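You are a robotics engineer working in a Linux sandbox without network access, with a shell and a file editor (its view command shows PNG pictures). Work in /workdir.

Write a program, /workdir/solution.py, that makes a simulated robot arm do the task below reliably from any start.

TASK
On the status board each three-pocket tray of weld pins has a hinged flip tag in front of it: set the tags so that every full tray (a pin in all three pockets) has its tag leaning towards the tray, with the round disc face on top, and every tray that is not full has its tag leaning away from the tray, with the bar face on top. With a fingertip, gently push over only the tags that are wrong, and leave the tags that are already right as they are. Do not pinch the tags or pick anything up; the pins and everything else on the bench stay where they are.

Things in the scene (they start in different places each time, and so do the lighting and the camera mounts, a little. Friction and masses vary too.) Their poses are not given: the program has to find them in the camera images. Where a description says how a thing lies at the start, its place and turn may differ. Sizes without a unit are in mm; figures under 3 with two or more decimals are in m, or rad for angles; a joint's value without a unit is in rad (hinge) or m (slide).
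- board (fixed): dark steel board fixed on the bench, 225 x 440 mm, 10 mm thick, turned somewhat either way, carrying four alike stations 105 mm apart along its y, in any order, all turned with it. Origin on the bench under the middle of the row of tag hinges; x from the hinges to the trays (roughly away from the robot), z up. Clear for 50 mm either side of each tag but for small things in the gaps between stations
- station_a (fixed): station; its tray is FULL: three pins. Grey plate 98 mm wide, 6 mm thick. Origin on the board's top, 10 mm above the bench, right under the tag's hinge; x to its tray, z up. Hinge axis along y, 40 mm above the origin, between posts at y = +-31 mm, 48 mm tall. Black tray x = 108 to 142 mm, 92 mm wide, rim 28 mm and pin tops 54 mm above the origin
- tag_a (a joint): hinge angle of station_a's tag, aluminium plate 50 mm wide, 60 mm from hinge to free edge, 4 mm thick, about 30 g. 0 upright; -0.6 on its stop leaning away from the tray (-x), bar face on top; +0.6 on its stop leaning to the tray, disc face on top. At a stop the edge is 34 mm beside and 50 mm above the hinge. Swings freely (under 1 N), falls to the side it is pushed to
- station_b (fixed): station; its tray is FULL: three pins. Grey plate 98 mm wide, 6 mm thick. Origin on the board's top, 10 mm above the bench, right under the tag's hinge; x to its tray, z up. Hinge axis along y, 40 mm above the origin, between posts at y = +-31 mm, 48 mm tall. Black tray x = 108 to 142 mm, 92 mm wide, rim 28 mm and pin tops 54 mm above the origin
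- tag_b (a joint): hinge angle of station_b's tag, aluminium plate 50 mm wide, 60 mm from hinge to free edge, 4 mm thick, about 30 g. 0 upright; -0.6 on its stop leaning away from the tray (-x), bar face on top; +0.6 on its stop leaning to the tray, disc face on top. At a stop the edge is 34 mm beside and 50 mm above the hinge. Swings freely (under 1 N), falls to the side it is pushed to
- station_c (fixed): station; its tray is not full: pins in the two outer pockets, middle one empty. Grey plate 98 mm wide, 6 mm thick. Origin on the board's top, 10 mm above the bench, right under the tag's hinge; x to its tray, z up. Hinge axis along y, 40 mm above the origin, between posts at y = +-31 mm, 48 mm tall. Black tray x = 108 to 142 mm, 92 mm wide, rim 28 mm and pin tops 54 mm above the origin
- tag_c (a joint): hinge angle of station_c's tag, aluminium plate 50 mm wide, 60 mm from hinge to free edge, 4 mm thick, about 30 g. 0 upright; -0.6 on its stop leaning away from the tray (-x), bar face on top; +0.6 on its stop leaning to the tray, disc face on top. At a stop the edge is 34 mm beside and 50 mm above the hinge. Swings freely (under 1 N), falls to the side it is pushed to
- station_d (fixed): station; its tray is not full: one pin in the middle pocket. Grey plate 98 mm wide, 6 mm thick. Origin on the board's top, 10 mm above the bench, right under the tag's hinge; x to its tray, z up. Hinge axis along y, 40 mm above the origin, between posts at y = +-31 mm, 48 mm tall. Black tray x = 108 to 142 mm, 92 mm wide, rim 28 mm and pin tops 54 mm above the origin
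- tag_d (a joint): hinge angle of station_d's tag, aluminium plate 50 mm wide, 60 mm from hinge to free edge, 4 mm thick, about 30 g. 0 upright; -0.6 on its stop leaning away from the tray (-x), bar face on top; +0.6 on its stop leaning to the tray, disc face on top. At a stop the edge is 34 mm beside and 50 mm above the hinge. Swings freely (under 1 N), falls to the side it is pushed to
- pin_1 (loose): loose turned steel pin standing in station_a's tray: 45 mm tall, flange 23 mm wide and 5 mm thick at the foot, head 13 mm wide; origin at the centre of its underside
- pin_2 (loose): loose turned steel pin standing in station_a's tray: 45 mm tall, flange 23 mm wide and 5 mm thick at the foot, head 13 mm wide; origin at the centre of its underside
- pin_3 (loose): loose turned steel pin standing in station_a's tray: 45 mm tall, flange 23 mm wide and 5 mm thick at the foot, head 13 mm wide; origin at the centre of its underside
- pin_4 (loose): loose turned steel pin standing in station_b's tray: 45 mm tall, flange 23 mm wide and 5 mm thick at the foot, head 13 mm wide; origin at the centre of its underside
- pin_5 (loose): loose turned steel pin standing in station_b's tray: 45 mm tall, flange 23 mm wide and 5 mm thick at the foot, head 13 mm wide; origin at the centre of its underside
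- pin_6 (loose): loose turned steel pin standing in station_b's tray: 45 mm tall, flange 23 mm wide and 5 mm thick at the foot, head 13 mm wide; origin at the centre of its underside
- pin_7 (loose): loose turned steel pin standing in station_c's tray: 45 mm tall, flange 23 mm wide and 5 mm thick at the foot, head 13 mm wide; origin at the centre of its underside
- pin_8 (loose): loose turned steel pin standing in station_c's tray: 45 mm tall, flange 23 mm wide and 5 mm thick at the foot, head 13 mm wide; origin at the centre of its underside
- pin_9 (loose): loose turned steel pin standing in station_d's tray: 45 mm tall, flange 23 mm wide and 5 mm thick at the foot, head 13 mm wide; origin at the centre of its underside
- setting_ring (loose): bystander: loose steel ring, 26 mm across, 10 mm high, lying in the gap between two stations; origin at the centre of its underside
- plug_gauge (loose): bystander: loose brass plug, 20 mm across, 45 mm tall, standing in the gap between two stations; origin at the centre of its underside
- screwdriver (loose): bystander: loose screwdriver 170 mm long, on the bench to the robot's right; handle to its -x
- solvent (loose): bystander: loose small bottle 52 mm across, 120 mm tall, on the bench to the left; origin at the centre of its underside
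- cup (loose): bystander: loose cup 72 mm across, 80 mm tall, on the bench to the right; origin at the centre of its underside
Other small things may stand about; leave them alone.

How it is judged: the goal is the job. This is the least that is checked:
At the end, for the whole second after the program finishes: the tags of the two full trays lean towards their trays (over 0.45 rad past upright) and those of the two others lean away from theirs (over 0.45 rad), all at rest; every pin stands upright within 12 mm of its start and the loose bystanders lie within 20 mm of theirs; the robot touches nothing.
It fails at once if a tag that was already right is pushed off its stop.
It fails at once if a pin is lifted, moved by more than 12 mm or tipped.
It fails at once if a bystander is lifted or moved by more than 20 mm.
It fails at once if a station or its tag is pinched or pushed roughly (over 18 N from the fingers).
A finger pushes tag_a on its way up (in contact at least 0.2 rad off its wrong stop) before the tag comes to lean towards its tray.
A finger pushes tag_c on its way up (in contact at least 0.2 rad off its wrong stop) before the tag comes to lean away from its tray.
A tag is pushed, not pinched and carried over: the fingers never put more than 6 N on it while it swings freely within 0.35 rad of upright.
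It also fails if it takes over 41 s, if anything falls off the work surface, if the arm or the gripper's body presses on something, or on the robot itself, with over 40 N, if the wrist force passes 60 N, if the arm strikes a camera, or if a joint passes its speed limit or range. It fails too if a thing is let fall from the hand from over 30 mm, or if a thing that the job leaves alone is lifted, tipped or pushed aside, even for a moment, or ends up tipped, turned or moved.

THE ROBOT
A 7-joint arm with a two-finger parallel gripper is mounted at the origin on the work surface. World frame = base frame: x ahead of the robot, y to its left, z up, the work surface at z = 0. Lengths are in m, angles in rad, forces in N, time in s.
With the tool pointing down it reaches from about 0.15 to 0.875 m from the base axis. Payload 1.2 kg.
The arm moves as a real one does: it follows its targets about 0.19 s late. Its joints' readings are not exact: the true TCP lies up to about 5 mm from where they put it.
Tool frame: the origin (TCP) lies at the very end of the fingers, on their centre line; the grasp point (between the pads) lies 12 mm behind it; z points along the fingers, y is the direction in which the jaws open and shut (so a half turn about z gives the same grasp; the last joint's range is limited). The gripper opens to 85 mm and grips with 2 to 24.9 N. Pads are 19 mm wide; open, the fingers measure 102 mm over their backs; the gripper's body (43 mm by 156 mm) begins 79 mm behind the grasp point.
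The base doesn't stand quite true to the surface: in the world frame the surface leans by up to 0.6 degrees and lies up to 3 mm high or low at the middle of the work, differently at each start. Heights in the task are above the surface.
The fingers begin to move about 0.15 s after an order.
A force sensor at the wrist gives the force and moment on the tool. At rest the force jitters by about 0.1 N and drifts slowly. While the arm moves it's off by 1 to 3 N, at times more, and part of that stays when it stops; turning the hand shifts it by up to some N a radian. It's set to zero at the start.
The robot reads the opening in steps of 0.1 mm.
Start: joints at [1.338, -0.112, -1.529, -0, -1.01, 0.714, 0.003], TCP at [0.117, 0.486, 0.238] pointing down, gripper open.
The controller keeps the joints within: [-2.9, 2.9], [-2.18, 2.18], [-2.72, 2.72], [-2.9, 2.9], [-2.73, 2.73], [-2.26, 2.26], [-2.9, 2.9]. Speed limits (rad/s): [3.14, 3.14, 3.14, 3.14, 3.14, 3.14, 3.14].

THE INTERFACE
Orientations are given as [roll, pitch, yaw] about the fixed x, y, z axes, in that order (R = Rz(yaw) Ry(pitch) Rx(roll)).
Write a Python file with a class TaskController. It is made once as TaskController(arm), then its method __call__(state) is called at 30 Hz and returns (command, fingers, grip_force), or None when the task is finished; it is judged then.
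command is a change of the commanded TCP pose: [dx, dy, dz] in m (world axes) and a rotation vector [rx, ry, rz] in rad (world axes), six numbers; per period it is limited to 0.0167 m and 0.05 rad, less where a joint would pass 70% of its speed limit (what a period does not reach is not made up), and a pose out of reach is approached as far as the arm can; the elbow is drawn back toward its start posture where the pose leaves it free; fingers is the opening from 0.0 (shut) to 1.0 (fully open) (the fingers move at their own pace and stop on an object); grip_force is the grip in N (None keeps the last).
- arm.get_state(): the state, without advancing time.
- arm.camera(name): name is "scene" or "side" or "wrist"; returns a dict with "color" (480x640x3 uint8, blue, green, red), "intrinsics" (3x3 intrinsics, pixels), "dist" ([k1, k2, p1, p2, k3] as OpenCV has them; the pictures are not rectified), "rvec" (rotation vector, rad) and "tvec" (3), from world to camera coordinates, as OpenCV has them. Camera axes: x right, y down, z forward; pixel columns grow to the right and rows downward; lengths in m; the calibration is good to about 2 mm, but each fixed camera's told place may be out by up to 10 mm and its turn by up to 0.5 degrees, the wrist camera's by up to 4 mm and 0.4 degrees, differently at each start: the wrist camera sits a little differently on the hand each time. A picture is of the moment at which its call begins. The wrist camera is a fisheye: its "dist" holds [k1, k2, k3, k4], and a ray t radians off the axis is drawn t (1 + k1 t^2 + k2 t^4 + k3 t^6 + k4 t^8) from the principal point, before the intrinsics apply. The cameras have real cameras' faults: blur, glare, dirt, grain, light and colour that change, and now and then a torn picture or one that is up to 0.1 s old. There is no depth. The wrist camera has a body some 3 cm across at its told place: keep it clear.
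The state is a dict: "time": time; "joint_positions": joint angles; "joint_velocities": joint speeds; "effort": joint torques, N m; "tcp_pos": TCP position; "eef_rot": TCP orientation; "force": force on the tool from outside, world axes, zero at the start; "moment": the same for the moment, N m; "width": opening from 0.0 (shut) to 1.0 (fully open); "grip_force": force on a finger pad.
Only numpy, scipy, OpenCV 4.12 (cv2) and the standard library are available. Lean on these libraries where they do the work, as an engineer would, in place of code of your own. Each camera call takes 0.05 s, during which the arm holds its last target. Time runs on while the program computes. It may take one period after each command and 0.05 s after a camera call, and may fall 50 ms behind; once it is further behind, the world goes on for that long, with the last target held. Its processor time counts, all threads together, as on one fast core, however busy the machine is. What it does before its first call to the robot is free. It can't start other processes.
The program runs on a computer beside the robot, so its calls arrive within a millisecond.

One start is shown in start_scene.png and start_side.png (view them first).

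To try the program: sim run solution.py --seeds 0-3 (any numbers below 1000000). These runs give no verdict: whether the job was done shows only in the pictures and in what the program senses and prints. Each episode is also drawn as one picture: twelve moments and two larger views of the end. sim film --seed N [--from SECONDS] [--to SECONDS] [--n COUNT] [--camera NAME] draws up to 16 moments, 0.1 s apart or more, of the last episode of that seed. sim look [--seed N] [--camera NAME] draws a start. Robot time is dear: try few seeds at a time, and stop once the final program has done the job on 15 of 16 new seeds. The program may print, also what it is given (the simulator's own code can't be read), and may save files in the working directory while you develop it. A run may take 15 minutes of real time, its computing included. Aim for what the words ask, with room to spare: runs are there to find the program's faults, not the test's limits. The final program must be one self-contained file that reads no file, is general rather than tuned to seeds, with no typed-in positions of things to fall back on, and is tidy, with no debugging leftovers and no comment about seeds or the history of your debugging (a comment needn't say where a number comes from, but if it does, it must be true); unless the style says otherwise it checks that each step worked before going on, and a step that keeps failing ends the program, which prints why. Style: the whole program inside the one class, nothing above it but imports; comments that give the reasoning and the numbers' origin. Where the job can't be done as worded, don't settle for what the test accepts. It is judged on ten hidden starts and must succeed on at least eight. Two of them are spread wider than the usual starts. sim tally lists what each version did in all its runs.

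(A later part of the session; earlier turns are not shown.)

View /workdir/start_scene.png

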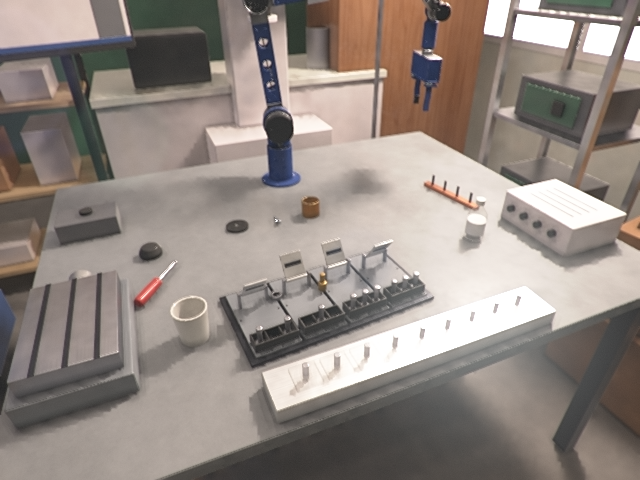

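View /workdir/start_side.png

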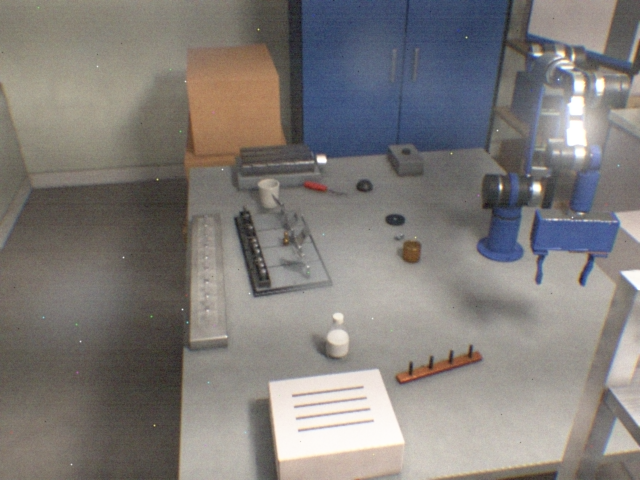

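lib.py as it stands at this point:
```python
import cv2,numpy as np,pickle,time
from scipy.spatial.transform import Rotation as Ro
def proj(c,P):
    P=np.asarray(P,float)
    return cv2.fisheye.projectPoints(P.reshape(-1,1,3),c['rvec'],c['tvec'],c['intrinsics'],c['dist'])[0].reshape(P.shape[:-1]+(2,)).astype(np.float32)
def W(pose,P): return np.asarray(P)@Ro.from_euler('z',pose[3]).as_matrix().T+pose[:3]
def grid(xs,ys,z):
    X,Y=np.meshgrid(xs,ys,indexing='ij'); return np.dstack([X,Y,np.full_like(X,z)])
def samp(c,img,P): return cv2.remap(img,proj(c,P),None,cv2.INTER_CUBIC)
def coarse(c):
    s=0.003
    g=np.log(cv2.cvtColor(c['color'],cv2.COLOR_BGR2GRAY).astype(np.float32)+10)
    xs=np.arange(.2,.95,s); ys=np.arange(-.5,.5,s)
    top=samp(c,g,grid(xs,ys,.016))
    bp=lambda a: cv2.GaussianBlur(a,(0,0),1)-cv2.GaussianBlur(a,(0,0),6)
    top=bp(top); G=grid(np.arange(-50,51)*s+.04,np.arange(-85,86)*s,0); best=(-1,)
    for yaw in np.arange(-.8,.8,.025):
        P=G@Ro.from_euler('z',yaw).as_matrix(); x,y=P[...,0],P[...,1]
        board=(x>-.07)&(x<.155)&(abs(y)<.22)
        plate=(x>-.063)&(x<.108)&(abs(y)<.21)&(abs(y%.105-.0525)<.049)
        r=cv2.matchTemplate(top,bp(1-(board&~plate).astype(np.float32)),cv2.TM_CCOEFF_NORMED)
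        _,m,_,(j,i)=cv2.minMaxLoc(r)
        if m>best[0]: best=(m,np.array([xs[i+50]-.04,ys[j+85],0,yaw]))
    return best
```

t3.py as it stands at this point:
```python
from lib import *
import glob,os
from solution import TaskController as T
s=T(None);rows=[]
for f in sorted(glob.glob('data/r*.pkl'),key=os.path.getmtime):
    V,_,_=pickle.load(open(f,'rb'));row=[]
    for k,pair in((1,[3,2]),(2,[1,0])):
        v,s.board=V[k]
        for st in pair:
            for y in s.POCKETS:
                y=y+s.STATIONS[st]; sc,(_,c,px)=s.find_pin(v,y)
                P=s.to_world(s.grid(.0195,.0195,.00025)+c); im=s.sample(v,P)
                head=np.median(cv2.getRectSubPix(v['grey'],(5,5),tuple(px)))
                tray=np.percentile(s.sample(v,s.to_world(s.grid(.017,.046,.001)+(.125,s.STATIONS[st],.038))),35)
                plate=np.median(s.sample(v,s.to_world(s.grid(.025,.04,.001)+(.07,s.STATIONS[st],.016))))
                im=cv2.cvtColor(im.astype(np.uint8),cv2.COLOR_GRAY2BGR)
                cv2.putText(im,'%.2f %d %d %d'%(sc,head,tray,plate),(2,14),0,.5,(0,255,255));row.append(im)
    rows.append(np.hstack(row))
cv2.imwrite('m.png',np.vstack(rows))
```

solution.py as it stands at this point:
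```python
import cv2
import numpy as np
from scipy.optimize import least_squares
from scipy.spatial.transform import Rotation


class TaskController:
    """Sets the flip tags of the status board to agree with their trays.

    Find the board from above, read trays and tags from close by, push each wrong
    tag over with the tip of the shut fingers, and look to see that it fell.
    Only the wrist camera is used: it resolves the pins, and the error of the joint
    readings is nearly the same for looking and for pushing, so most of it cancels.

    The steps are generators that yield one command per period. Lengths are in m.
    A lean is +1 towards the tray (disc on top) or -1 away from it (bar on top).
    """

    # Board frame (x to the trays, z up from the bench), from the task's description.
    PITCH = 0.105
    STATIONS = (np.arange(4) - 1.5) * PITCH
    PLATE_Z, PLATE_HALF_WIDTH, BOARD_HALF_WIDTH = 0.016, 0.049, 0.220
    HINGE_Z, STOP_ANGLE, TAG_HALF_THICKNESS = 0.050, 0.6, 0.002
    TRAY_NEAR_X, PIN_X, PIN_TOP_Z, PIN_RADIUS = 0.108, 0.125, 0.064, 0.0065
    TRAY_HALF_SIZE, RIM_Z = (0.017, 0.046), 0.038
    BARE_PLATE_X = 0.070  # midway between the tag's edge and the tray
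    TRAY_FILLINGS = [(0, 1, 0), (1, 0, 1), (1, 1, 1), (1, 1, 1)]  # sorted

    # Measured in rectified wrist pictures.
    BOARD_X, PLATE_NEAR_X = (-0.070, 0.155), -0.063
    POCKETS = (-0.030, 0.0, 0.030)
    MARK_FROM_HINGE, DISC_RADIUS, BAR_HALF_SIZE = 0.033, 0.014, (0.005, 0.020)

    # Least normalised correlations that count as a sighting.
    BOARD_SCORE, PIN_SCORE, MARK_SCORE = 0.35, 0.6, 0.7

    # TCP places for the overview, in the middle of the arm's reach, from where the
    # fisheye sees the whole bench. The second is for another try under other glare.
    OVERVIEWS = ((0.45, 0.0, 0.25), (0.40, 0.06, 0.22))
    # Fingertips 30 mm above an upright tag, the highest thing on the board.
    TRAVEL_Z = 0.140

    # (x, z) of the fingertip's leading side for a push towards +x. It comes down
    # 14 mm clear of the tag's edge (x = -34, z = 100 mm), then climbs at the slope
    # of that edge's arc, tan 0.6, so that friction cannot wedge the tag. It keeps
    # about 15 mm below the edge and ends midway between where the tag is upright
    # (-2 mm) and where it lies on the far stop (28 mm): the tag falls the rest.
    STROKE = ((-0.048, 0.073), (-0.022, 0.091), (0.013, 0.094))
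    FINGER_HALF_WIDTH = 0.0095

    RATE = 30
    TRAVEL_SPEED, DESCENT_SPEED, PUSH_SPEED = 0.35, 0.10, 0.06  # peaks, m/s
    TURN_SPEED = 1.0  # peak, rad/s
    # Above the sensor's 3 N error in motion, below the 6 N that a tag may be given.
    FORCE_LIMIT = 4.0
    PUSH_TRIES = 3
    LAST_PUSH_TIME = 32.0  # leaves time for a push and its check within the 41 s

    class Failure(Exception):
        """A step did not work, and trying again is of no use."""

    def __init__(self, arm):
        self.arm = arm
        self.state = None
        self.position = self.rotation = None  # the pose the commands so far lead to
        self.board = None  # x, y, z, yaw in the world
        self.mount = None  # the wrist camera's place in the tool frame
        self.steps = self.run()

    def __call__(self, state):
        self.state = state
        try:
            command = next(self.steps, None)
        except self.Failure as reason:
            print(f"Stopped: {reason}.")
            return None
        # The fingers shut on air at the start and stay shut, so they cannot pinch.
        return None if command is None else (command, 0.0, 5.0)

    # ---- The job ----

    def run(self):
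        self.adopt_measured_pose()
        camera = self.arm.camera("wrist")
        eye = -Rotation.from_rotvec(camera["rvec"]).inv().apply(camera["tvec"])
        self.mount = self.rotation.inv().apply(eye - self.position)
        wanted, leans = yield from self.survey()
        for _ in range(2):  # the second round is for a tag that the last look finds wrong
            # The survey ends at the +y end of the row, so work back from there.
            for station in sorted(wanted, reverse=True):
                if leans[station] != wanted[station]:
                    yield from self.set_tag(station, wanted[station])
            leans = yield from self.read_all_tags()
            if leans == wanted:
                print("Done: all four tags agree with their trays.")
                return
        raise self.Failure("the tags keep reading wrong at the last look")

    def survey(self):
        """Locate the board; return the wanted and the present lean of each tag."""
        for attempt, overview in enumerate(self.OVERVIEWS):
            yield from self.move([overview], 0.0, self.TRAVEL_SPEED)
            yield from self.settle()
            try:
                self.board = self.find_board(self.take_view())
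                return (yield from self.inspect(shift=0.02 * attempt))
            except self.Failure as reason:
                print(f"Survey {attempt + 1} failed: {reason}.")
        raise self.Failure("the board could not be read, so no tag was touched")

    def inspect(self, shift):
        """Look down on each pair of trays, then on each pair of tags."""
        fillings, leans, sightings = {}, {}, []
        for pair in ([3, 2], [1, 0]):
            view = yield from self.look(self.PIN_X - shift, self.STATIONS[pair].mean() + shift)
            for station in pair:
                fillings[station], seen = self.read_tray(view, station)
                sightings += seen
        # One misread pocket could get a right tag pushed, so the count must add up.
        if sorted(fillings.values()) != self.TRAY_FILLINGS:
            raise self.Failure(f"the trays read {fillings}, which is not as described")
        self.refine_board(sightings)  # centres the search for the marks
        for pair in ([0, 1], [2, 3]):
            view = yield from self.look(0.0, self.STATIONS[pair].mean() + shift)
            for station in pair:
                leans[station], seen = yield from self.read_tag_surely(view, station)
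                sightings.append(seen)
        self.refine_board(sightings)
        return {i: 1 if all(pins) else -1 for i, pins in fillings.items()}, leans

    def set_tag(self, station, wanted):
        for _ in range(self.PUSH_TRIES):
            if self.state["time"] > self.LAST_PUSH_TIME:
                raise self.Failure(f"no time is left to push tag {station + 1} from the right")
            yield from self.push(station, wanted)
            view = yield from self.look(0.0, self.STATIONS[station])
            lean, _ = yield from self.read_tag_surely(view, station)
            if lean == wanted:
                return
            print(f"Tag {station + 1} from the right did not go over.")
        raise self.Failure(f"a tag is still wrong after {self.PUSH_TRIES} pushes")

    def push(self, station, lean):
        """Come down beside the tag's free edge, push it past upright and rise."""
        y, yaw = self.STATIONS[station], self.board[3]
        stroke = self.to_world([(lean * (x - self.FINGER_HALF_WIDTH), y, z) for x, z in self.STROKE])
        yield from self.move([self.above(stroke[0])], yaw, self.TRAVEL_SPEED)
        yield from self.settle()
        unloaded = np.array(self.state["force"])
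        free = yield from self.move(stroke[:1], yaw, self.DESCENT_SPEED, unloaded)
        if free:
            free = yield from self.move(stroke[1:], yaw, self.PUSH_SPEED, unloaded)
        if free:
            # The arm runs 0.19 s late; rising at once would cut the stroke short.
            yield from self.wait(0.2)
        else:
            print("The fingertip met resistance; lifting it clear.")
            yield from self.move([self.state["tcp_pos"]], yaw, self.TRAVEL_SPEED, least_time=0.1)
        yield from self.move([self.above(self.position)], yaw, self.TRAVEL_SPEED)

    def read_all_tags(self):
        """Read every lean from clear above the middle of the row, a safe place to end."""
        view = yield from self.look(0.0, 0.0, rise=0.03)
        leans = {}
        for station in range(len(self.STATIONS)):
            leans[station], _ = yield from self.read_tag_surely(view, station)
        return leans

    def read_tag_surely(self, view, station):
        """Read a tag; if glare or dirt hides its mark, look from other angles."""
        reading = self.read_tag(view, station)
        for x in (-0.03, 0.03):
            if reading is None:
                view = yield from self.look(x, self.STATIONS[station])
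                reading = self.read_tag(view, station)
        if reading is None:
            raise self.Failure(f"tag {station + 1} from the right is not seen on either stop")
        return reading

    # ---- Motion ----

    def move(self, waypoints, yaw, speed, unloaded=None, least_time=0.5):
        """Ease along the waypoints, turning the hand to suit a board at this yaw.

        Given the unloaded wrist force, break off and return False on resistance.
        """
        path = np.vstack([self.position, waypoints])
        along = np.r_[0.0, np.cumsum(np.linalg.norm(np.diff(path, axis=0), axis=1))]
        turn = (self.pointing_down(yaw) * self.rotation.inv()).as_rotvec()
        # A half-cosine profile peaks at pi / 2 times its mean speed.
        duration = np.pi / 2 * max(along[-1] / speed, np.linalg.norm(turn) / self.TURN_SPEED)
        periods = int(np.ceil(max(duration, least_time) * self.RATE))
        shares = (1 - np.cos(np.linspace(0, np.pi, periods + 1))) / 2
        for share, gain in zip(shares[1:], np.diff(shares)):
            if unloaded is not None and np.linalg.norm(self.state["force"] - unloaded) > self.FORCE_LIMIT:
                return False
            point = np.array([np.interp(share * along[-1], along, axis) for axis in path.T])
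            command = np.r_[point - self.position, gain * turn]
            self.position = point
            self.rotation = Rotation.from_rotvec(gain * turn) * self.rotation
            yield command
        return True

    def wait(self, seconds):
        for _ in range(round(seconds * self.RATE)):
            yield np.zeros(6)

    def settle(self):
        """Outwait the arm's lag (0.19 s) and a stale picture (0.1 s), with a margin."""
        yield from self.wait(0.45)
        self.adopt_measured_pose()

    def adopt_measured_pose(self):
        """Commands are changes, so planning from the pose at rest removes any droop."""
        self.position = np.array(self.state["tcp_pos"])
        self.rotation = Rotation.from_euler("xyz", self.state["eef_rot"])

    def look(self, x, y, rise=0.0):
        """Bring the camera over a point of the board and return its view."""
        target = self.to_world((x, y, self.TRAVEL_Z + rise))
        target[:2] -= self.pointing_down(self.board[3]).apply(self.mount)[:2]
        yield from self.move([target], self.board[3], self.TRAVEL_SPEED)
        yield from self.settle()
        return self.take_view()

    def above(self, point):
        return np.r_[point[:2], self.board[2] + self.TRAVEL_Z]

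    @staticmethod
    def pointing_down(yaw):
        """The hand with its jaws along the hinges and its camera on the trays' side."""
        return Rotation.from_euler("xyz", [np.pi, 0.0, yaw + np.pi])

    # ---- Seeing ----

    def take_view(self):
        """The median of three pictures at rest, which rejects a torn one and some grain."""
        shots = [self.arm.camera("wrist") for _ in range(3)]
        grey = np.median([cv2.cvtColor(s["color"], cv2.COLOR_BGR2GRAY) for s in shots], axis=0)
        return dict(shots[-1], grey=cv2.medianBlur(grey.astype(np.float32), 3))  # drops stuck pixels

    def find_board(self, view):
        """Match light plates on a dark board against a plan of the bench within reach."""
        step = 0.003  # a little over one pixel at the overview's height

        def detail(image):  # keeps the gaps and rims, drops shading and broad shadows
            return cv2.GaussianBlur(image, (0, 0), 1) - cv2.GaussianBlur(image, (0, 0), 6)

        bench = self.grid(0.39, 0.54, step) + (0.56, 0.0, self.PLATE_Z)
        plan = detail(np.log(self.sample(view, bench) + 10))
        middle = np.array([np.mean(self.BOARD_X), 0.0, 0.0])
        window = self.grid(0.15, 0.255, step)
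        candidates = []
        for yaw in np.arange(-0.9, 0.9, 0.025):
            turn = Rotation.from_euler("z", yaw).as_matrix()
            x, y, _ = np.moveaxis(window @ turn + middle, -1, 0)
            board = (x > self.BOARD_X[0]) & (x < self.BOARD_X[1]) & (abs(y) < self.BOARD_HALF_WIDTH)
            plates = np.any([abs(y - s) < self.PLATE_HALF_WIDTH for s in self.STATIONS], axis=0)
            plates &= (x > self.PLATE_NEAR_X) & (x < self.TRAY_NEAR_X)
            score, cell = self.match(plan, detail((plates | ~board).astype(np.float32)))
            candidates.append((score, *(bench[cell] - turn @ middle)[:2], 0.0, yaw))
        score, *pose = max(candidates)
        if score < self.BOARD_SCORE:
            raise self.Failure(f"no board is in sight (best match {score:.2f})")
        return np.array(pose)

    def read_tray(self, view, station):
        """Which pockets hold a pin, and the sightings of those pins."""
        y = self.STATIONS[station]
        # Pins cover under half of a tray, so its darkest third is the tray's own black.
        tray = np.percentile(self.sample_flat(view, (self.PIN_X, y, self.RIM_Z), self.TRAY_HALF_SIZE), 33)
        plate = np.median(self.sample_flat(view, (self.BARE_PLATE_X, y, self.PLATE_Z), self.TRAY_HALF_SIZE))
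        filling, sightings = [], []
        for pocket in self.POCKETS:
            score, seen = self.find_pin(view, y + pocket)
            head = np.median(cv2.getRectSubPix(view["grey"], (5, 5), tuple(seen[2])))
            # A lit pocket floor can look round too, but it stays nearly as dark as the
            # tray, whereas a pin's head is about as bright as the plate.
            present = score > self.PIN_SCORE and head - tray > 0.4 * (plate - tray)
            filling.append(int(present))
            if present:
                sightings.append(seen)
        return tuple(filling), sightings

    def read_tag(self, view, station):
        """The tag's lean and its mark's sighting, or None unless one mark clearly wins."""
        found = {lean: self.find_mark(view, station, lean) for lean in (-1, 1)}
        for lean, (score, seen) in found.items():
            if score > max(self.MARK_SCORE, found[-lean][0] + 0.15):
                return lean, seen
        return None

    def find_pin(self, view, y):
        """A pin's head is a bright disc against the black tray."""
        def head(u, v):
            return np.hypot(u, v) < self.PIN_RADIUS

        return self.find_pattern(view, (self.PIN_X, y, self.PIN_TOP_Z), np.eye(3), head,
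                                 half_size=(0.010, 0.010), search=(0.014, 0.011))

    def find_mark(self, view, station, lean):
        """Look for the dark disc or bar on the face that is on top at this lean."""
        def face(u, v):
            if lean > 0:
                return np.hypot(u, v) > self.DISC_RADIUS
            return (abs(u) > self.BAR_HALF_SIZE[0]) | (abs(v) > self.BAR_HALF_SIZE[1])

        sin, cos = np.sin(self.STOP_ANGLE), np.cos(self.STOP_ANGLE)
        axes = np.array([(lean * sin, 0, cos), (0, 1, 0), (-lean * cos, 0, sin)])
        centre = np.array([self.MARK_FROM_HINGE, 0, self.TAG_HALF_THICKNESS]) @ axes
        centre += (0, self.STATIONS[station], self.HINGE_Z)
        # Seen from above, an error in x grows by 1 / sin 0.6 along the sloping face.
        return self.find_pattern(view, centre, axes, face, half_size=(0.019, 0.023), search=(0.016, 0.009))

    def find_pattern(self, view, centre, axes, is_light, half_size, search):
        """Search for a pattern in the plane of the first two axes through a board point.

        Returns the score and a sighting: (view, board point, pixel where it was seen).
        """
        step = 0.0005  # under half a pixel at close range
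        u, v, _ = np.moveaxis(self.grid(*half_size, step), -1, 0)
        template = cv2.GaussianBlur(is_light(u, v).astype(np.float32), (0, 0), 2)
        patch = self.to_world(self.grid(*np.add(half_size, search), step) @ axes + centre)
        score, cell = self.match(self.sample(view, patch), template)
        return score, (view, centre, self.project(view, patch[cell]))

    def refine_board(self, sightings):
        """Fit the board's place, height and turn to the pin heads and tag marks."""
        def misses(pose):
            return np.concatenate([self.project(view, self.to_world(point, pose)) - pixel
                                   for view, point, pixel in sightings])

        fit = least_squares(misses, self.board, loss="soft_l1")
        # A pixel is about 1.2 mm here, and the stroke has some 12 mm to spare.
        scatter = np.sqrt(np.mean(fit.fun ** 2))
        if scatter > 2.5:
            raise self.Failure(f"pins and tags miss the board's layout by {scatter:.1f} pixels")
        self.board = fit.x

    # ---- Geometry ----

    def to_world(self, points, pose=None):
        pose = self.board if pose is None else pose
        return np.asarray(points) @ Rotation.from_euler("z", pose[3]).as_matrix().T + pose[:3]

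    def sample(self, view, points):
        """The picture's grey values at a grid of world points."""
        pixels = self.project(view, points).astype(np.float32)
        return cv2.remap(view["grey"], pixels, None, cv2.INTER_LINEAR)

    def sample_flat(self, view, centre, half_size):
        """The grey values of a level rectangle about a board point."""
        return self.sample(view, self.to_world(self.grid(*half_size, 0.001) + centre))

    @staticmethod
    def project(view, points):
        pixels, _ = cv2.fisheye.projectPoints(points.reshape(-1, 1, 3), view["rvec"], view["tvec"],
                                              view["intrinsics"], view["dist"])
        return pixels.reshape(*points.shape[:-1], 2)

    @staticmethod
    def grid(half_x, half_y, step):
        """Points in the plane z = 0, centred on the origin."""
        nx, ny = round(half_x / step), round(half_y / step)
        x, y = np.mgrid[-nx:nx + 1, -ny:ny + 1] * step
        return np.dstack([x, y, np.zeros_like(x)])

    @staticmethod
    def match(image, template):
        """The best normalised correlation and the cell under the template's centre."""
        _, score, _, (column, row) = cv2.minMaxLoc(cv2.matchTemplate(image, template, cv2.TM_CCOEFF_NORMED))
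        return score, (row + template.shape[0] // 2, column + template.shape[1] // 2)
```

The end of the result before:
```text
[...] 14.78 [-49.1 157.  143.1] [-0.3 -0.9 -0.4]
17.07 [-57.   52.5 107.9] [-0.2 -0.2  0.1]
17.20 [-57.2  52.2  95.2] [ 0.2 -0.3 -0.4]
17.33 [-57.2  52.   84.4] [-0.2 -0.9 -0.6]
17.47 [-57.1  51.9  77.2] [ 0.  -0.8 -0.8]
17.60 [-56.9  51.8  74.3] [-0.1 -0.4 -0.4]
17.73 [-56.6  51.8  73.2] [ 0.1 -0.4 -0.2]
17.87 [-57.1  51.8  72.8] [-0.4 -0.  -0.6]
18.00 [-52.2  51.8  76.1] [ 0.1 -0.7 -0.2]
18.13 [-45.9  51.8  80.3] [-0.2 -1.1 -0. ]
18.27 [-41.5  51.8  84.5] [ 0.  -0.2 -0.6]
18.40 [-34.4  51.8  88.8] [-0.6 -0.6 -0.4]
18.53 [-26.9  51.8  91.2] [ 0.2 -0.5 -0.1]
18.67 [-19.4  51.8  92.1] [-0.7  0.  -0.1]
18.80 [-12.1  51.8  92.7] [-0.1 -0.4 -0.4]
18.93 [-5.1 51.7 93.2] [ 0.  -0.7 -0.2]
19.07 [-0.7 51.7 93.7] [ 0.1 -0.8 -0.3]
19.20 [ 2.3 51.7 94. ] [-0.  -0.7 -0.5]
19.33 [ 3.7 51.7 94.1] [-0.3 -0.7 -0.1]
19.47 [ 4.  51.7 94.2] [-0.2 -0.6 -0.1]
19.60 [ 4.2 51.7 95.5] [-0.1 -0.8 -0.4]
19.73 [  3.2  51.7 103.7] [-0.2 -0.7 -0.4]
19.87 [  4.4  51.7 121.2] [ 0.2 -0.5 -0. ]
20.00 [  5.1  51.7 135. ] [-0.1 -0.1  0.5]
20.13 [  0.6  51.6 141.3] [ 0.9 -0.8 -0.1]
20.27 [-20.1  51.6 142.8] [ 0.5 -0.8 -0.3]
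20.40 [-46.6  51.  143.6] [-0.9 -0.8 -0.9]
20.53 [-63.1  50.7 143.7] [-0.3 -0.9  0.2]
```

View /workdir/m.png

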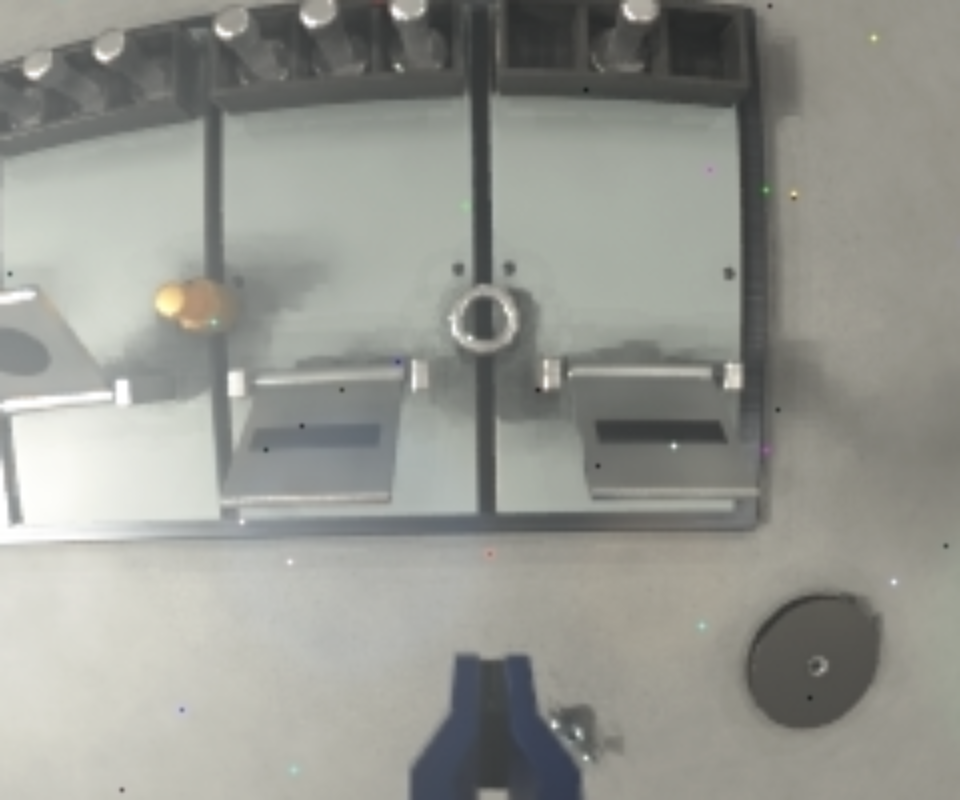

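```bash
cd /workdir; python3 - <<'E'
s=open('solution.py').read()
a='        yield from self.move([self.above(self.position)], yaw, self.TRAVEL_SPEED)'
assert a in s
s=s.replace(a,a.replace('TRAVEL_SPEED','DESCENT_SPEED')).replace('DESCENT_SPEED','VERTICAL_SPEED')
open('solution.py','w').write(s)
E
grep -n "sample_flat\|read_all_tags\|VERTICAL" solution.py; cat solution.py wrap.txt > dev.py; sim run dev.py --seeds 10-15
```

```text
52:    TRAVEL_SPEED, VERTICAL_SPEED, PUSH_SPEED = 0.35, 0.10, 0.06  # peaks, m/s
93:            leans = yield from self.read_all_tags()
150:        free = yield from self.move(stroke[:1], yaw, self.VERTICAL_SPEED, unloaded)
159:        yield from self.move([self.above(self.position)], yaw, self.VERTICAL_SPEED)
161:    def read_all_tags(self):
271:        tray = np.percentile(self.sample_flat(view, (self.PIN_X, y, self.RIM_Z), self.TRAY_HALF_SIZE), 33)
272:        plate = np.median(self.sample_flat(view, (self.BARE_PLATE_X, y, self.PLATE_Z), self.TRAY_HALF_SIZE))
351:    def sample_flat(self, view, centre, half_size):
seed 10: ran (23.61 s, 0.09 s of it while the program computed)
  peaks (forces smoothed over 0.04 s; joint_speed as a share of its limit): {'wrist_N': 2.14, 'joint_speed': 0.29}
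  printed:
    t 6.4 score 0.56 [ 0.56  -0.146 -0.009  0.011] [-0.005 -0.001 -0.009 -0.014] rms 0.21 max 0.40
    t 9.2 score 0.56 [ 0.561 -0.146 -0.007  0.01 ] [ 0.    -0.     0.002 -0.   ] rms 0.48 max 1.47
     guarded 10.5-11.5 F 1.36 guarded 11.6-13.3 F 0.95
     guarded 16.3-17.4 F 1.40 guarded 17.4-19.1 F 1.04
    Done: all four tags agree with their trays.
    pins [0.91 0.49 0.9  0.87 0.74 0.88 0.48 0.88 0.54 0.82 0.78 0.9 ]
    marks [0.14 0.97 0.93 0.2  0.95 0.15 0.44 0.99 0.93 0.43 0.38 0.99 0.12 0.98 0.94 0.3  0.47 0.99 0.97 0.28]
    data/r114365518.pkl
seed 11: ran (24.06 s, 0.11 s of it while the program computed)
  peaks (forces smoothed over 0.04 s; joint_speed as a share of its limit): {'wrist_N': 1.5, 'joint_speed': 0.29}
  printed:
    t 6.2 score 0.40 [ 0.432 -0.026 -0.01   0.007] [-0.008  0.001 -0.01   0.007] rms 0.24 max 0.41
    t 9.0 score 0.40 [ 0.432 -0.026 -0.009  0.007] [ 0.     0.     0.001 -0.   ] rms 0.34 max 0.84
     guarded 10.1-11.1 F 1.23 guarded 11.2-12.9 F 1.27
     guarded 16.6-17.6 F 1.00 guarded 17.6-19.4 F 1.02
    Done: all four tags agree with their trays.
    pins [0.59 0.87 0.71 0.92 0.91 0.92 0.78 0.89 0.87 0.92 0.58 0.91]
    marks [0.46 0.98 0.28 0.98 0.95 0.32 0.96 0.51 0.39 0.97 0.94 0.42 0.97 0.21 0.45 0.98 0.37 0.99 0.97 0.48]
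    data/r106697239.pkl
seed 12: ran (24.54 s, 0.09 s of it while the program computed)
  peaks (forces smoothed over 0.04 s; joint_speed as a share of its limit): {'wrist_N': 1.43, 'joint_speed': 0.3}
  printed:
    t 6.9 score 0.61 [ 0.578  0.141 -0.002 -0.021] [-0.002 -0.001 -0.002  0.004] rms 0.19 max 0.38
    t 9.7 score 0.61 [ 0.578  0.141 -0.002 -0.021] [0.    0.    0.001 0.   ] rms 0.29 max 0.81
     guarded 10.8-11.9 F 1.75 guarded 11.9-13.6 F 1.66
     guarded 17.3-18.3 F 1.38 guarded 18.3-20.1 F 1.48
    Done: all four tags agree with their trays.
    pins [0.94 0.92 0.91 0.46 0.85 0.49 0.92 0.48 0.86 0.86 0.85 0.86]
    marks [0.54 0.99 0.55 0.99 0.97 0.22 0.98 0.37 0.57 0.99 0.98 0.13 0.33 0.98 0.97 0.28 0.97 0.06 0.27 0.98]
    data/r74728588.pkl
seed 13: ran (23.86 s, 0.11 s of it while the program computed)
  peaks (forces smoothed over 0.04 s; joint_speed as a share of its limit): {'wrist_N': 2.08, 'joint_speed': 0.29}
  printed:
    t 6.7 score 0.59 [ 0.569  0.048 -0.005 -0.11 ] [-0.002  0.002 -0.005 -0.01 ] rms 0.33 max 0.57
    t 9.5 score 0.59 [ 0.57   0.048 -0.003 -0.11 ] [ 0.    -0.     0.002 -0.   ] rms 0.49 max 1.07
     guarded 10.7-11.8 F 1.34 guarded 11.8-13.5 F 0.90
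     guarded 16.6-17.6 F 0.91 guarded 17.7-19.4 F 0.99
    Done: all four tags agree with their trays.
    pins [0.83 0.68 0.63 0.83 0.7  0.85 0.87 0.8  0.87 0.8  0.81 0.58]
    marks [0.98 0.31 0.97 0.3  0.05 0.99 0.1  0.99 0.98 0.22 0.06 0.99 0.97 0.33 0.04 0.99 0.97 0.24 0.09 0.99]
    data/r103875426.pkl
seed 14: ran (24.31 s, 0.09 s of it while the program computed)
  peaks (forces smoothed over 0.04 s; joint_speed as a share of its limit): {'wrist_N': 1.53, 'joint_speed': 0.29}
  printed:
    t 6.4 score 0.51 [ 0.576 -0.018 -0.006  0.204] [ 0.001 -0.001 -0.006  0.004] rms 0.23 max 0.45
    t 9.2 score 0.51 [ 0.576 -0.018 -0.004  0.203] [-0.     0.     0.001 -0.001] rms 0.37 max 0.75
     guarded 10.4-11.4 F 0.99 guarded 11.4-13.2 F 0.94
     guarded 16.8-17.8 F 0.90 guarded 17.9-19.6 F 0.99
    Done: all four tags agree with their trays.
    pins [0.89 0.83 0.88 0.87 0.83 0.89 0.71 0.85 0.74 0.81 0.7  0.84]
    marks [0.5  0.99 0.98 0.14 0.94 0.28 0.44 0.99 0.49 0.98 0.95 0.29 0.93 0.39 0.94 0.33 0.45 0.99 0.33 0.99]
    data/r99500256.pkl
seed 15: ran (24.52 s, 0.1 s of it while the program computed)
  peaks (forces smoothed over 0.04 s; joint_speed as a share of its limit): {'wrist_N': 2.05, 'joint_speed': 0.29}
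  printed:
    t 6.7 score 0.47 [ 0.581  0.049 -0.007 -0.419] [ 0.005 -0.002 -0.007  0.031] rms 0.31 max 0.95
    t 9.4 score 0.47 [ 0.58   0.049 -0.006 -0.419] [-0.    -0.     0.002  0.   ] rms 0.45 max 1.07
     guarded 10.7-11.8 F 1.23 guarded 11.8-13.5 F 1.03
     guarded 17.0-18.1 F 1.44 guarded 18.1-19.8 F 1.83
    Done: all four tags agree with their trays.
    pins [0.86 0.78 0.89 0.87 0.56 0.84 0.61 0.84 0.54 0.84 0.77 0.8 ]
    marks [0.94 0.41 0.94 0.27 0.46 0.99 0.49 0.99 0.94 0.36 0.53 0.99 0.27 0.99 0.93 0.38 0.95 0.11 0.29 0.99]
    data/r112590636.pkl
seed 10 drawn, picture: /workdir/pics/film_17_10.png
seed 11 drawn, picture: /workdir/pics/film_17_11.png
seed 12 drawn, picture: /workdir/pics/film_17_12.png
seed 13 drawn, picture: /workdir/pics/film_17_13.png
seed 14 drawn, picture: /workdir/pics/film_17_14.png
seed 15 drawn, picture: /workdir/pics/film_17_15.png
6 run
```

```bash
cd /workdir; python3 t3.py; cat > t6.py <<'E'
from lib import *
import glob,os
from solution import TaskController as T
class D(T):
    def match(s,i,t):
        if t.shape[1]>150: s.R.append(cv2.matchTemplate(i,t,cv2.TM_CCOEFF_NORMED))
        return T.match(i,t)
s=D(None)
for f in sorted(glob.glob('data/r*.pkl'),key=os.path.getmtime):
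    V,_,b=pickle.load(open(f,'rb'));s.R=[]
    p=s.find_board(V[0][0]);R=np.max(s.R,0);_,m,_,c=cv2.minMaxLoc(R);cv2.circle(R,c,8,0,-1);_,m2,_,c2=cv2.minMaxLoc(R)
    print(f,'%.2f next %.2f'%(m,m2),np.subtract(c2,c)*3,((p-b)*1e3).round())
cv2.imwrite('m2.png',np.hstack([cv2.resize(pickle.load(open(f'data/r{f}.pkl','rb'))[0][0][0]['color'][60:340,170:490],None,fx=3,fy=3) for f in(106697239,112590636)]))
E
python3 t6.py
```

View /workdir/m.png

View /workdir/m2.png

```text
data/r82585860.pkl 0.52 next 0.46 [-105   18] [1. 1. 5. 8.]
data/r81359628.pkl 0.54 next 0.43 [-105   18] [ 6. -0.  6.  9.]
data/r99060431.pkl 0.60 next 0.49 [-96 -42] [  4.   0.   6. -19.]
data/r144234689.pkl 0.62 next 0.49 [-108   -6] [4. 3. 2. 9.]
data/r106697239.pkl 0.40 next 0.34 [105   0] [ 8. -1.  9. -7.]
data/r103875426.pkl 0.59 next 0.48 [-105   -9] [ 2. -2.  3. 10.]
data/r114365518.pkl 0.56 next 0.47 [108  -3] [ 5.  1.  7. 15.]
data/r74728588.pkl 0.61 next 0.49 [105   3] [ 2.  1.  2. -4.]
data/r112590636.pkl 0.47 next 0.41 [96 45] [ -5.   2.   6. -31.]
data/r99500256.pkl 0.51 next 0.43 [-105   21] [-1.  0.  4. -3.]
```

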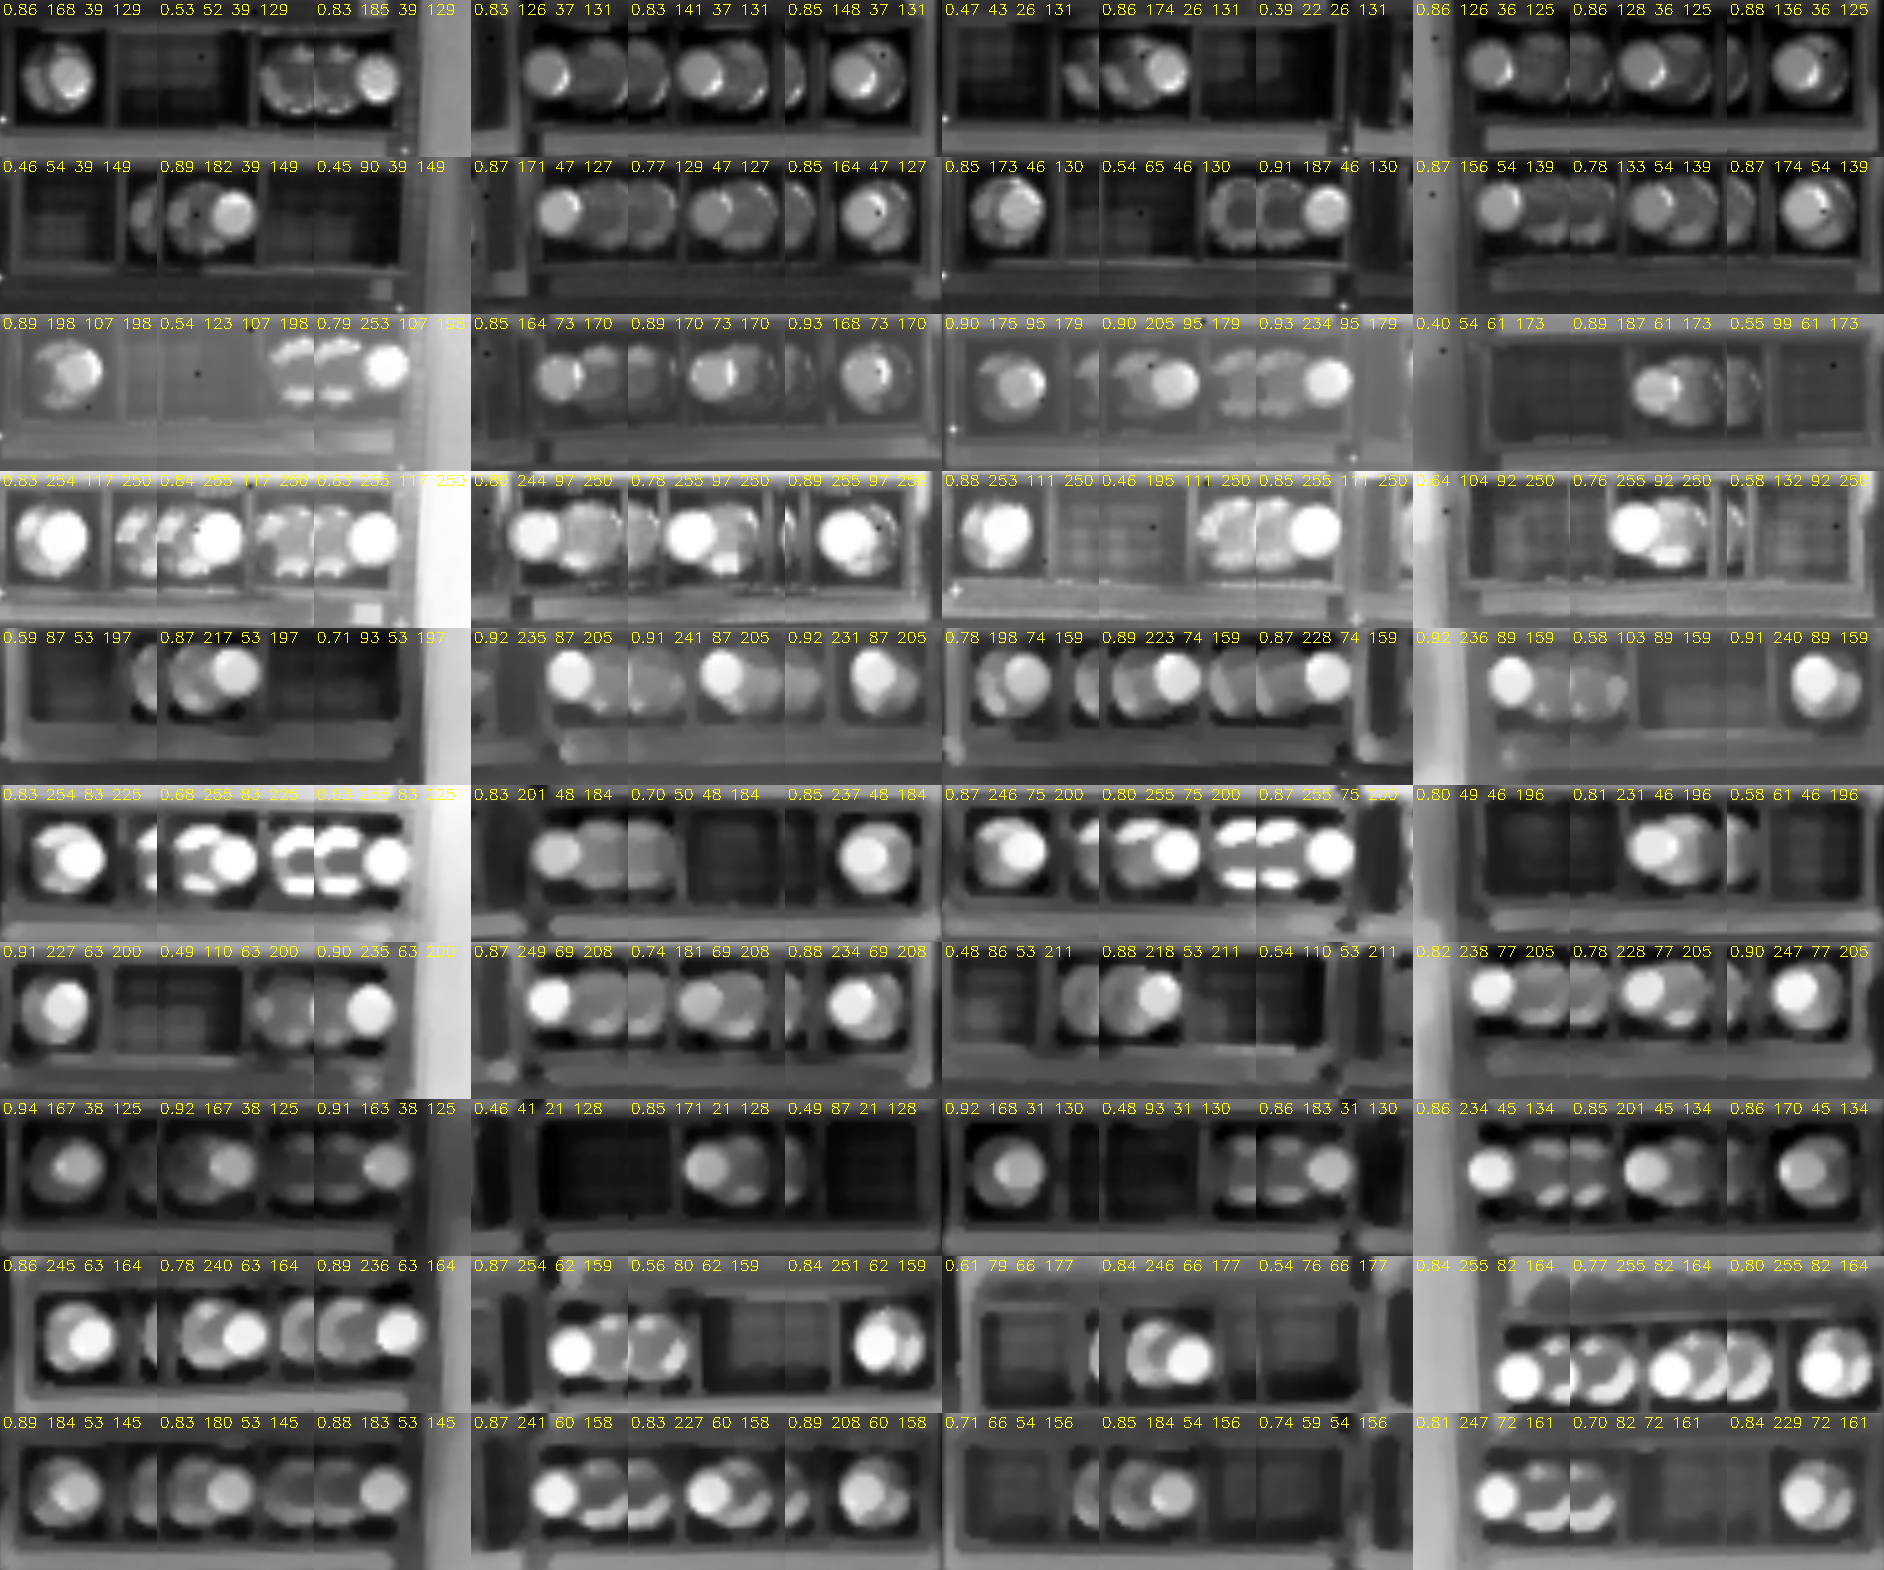

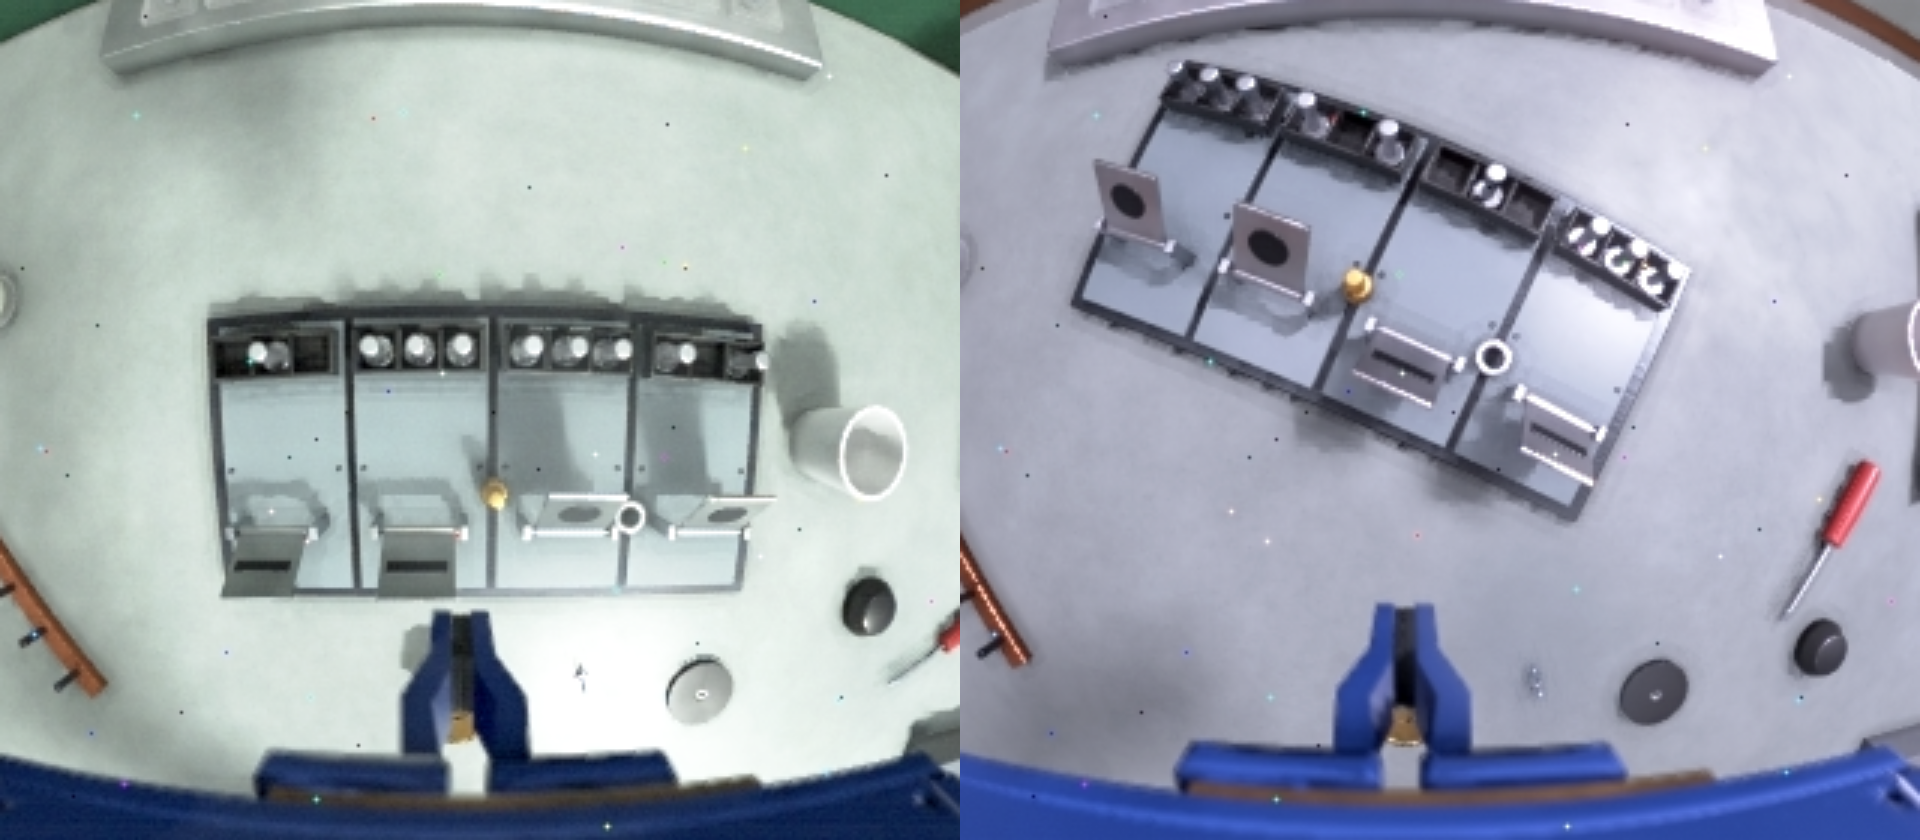

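```bash
cd /workdir; python3 - <<'E'
s=open('solution.py').read()
def between(a,b,new):
    global s
    i=s.index(a); j=s.index(b,i); s=s[:i]+new+s[j:]
def rep(a,b):
    global s
    assert a in s,a; s=s.replace(a,b)
between('        fillings, leans, sightings =','        for pair in ([0, 1]','''        tray_views, leans, sightings = {}, {}, []
        for pair in ([3, 2], [1, 0]):
            view = yield from self.look(self.PIN_X - shift, self.STATIONS[pair].mean() + shift)
            for station in pair:
                tray_views[station] = view
                sightings += self.sight_pins(view, station)
        # The clearest pins fix the board well enough to say where every pocket is.
        self.refine_board(sightings)
        fillings = {i: self.read_tray(view, i) for i, view in tray_views.items()}
        # One misread pocket could get a right tag pushed, so the count must add up.
        if sorted(fillings.values()) != self.TRAY_FILLINGS:
            raise self.Failure(f"the trays read {fillings}, which is not as described")
''')
between('    def read_tray','    def read_tag(','''    def sight_pins(self, view, station):
        """Sightings of those pin heads of a tray that are plainly round and bright."""
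        found = [self.find_pin(view, self.STATIONS[station] + y) for y in self.POCKETS]
        return [seen for score, seen in found
                if score > self.PIN_SCORE and self.lightness(view, station, seen[2]) > self.PIN_LIGHTNESS]

    def read_tray(self, view, station):
        """For each pocket, 1 if it is bright where a pin's head would be, else 0."""
        heads = self.to_world([(self.PIN_X, self.STATIONS[station] + y, self.PIN_TOP_Z) for y in self.POCKETS])
        return tuple(int(self.lightness(view, station, pixel) > self.PIN_LIGHTNESS)
                     for pixel in self.project(view, heads))

    def lightness(self, view, station, pixel):
        """Brightness about a pixel, from 0 for the station's tray to 1 for its plate."""
        y = self.STATIONS[station]
        # Pins cover about half of a full tray, so its darkest third is the tray itself.
        tray = np.percentile(self.sample_flat(view, (self.PIN_X, y, self.RIM_Z), self.TRAY_HALF_SIZE), 33)
        plate = np.median(self.sample_flat(view, (self.BARE_PLATE_X, y, self.PLATE_Z), self.TRAY_HALF_SIZE))
        spot = np.median(cv2.getRectSubPix(view["grey"], (5, 5), tuple(pixel)))
        return (spot - tray) / max(plate - tray, 1.0)

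''')
rep('0.35, 0.6, 0.7\n','''0.3, 0.65, 0.7
    # Midway between an empty pocket, as dark as the tray, and a pin's head, which is
    # about as bright as the plate or brighter.
    PIN_LIGHTNESS = 0.5
''')
rep('''        plan = detail(np.log(self.sample(view, bench) + 10))
''','''        # The opening wipes out bright things under 27 mm: pins, whose places are unknown.
        plan = cv2.morphologyEx(self.sample(view, bench), cv2.MORPH_OPEN,
                                cv2.getStructuringElement(cv2.MORPH_ELLIPSE, (9, 9)))
        plan = detail(np.log(plan + 10))
''')
rep('self.grid(0.15, 0.255, step)','self.grid(0.15, 0.255, step)')
rep('''        fit = least_squares(''','''        if len(sightings) < 4:  # more than one tray's pins are needed to fix the turn
            raise self.Failure("too few pins are in sight to place the board")
        fit = least_squares(''')
open('solution.py','w').write(s)
w=open('wrap.txt').read()
w=w.replace('''    def find_pin(s,*a):
        r=super().find_pin(*a); s.ps.append(r[0]); return r''','''    def read_tray(s,v,i):
        s.ps+=[s.lightness(v,i,s.project(v,s.to_world((.125,s.STATIONS[i]+y,.064)))) for y in s.POCKETS]; return super().read_tray(v,i)''')
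open('wrap.txt','w').write(w)
E
cat > t4.py <<'E'
from lib import *
import glob,os
from solution import TaskController as T
np.set_printoptions(precision=2,suppress=True,linewidth=200)
s=T(None)
for f in sorted(glob.glob('data/r*.pkl'),key=os.path.getmtime):
    V,_,b=pickle.load(open(f,'rb'));S=[]
    s.board=s.find_board(V[0][0])
    for st in range(4): S+=s.sight_pins(V[2-st//2][0],st)
    s.refine_board(S)
    print(len(S),np.array([s.lightness(V[2-i//2][0],i,s.project(V[2-i//2][0],s.to_world((.125,s.STATIONS[i]+y,.064)))) for i in range(4) for y in s.POCKETS]),(s.board-b)*1e3)
E
python3 t6.py; python3 t4.py
```

```text
data/r82585860.pkl 0.59 next 0.51 [-105   18] [1. 1. 5. 8.]
data/r81359628.pkl 0.66 next 0.57 [-105   18] [ 6. -0.  6.  9.]
data/r99060431.pkl 0.67 next 0.56 [96 45] [  4.   0.   6. -19.]
data/r144234689.pkl 0.68 next 0.54 [105   3] [4. 3. 2. 9.]
data/r106697239.pkl 0.51 next 0.44 [105   0] [ 8. -1.  9. -7.]
data/r103875426.pkl 0.66 next 0.54 [-105  -12] [ 2. -2.  3. 10.]
data/r114365518.pkl 0.59 next 0.51 [108   0] [ 2.  1.  7. 15.]
data/r74728588.pkl 0.67 next 0.53 [105   3] [ 2.  1.  2. -4.]
data/r112590636.pkl 0.57 next 0.49 [96 45] [ -5.   2.   6. -31.]
data/r99500256.pkl 0.58 next 0.49 [-105   21] [-1.  0.  4. -3.]
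9 [ 1.    1.01  1.1   0.03  1.41 -0.18  0.95  1.11  1.18  1.37 -0.18  1.56] [ 0.13  0.39 -0.96 -1.57]
9 [ 1.18  0.94  1.37  1.52 -0.15  1.65  1.39  0.94  1.31  0.02  1.26 -0.16] [-0.29 -0.12 -1.26  1.36]
9 [-0.04  1.13  0.01  0.94  1.31  1.64  0.92  0.98  0.96  0.98 -0.02  1.56] [ 0.07  0.61 -1.24 -1.62]
9 [-0.19  1.01  0.12  1.01 -0.11  1.02  0.95  1.02  1.02  1.02  1.03  1.03] [ 0.3   0.55 -0.33  0.78]
9 [ 1.99 -0.08  2.05  1.43  1.7   1.75  1.21  1.27  1.18  0.    1.13 -0.16] [-0.11 -0.14 -1.24  0.4 ]
8 [-0.07  1.23  0.13  1.36  1.42  1.42  1.09  0.01  1.34  1.19  1.19  1.19] [-0.2   0.15 -2.61  0.96]
9 [ 1.21  1.14  1.27  0.01  1.02 -0.2   1.26  0.81  1.16  1.15 -0.16  1.21] [-0.24 -0.08 -1.69  0.05]
9 [ 2.05  1.71  1.37  1.35 -0.14  1.5  -0.17  1.4  -0.02  1.46  1.46  1.41] [-0.1  -0.01 -0.58 -0.05]
9 [ 2.02  2.02  2.02  0.13  1.58 -0.2   1.96 -0.12  1.92  1.77  1.71  1.68] [ 0.07  0.03 -1.77 -0.1 ]
9 [ 1.91 -0.16  1.72  0.14  1.26 -0.15  1.79  1.64  1.48  1.39  1.36  1.39] [ 0.28 -0.34 -1.25  1.47]
```

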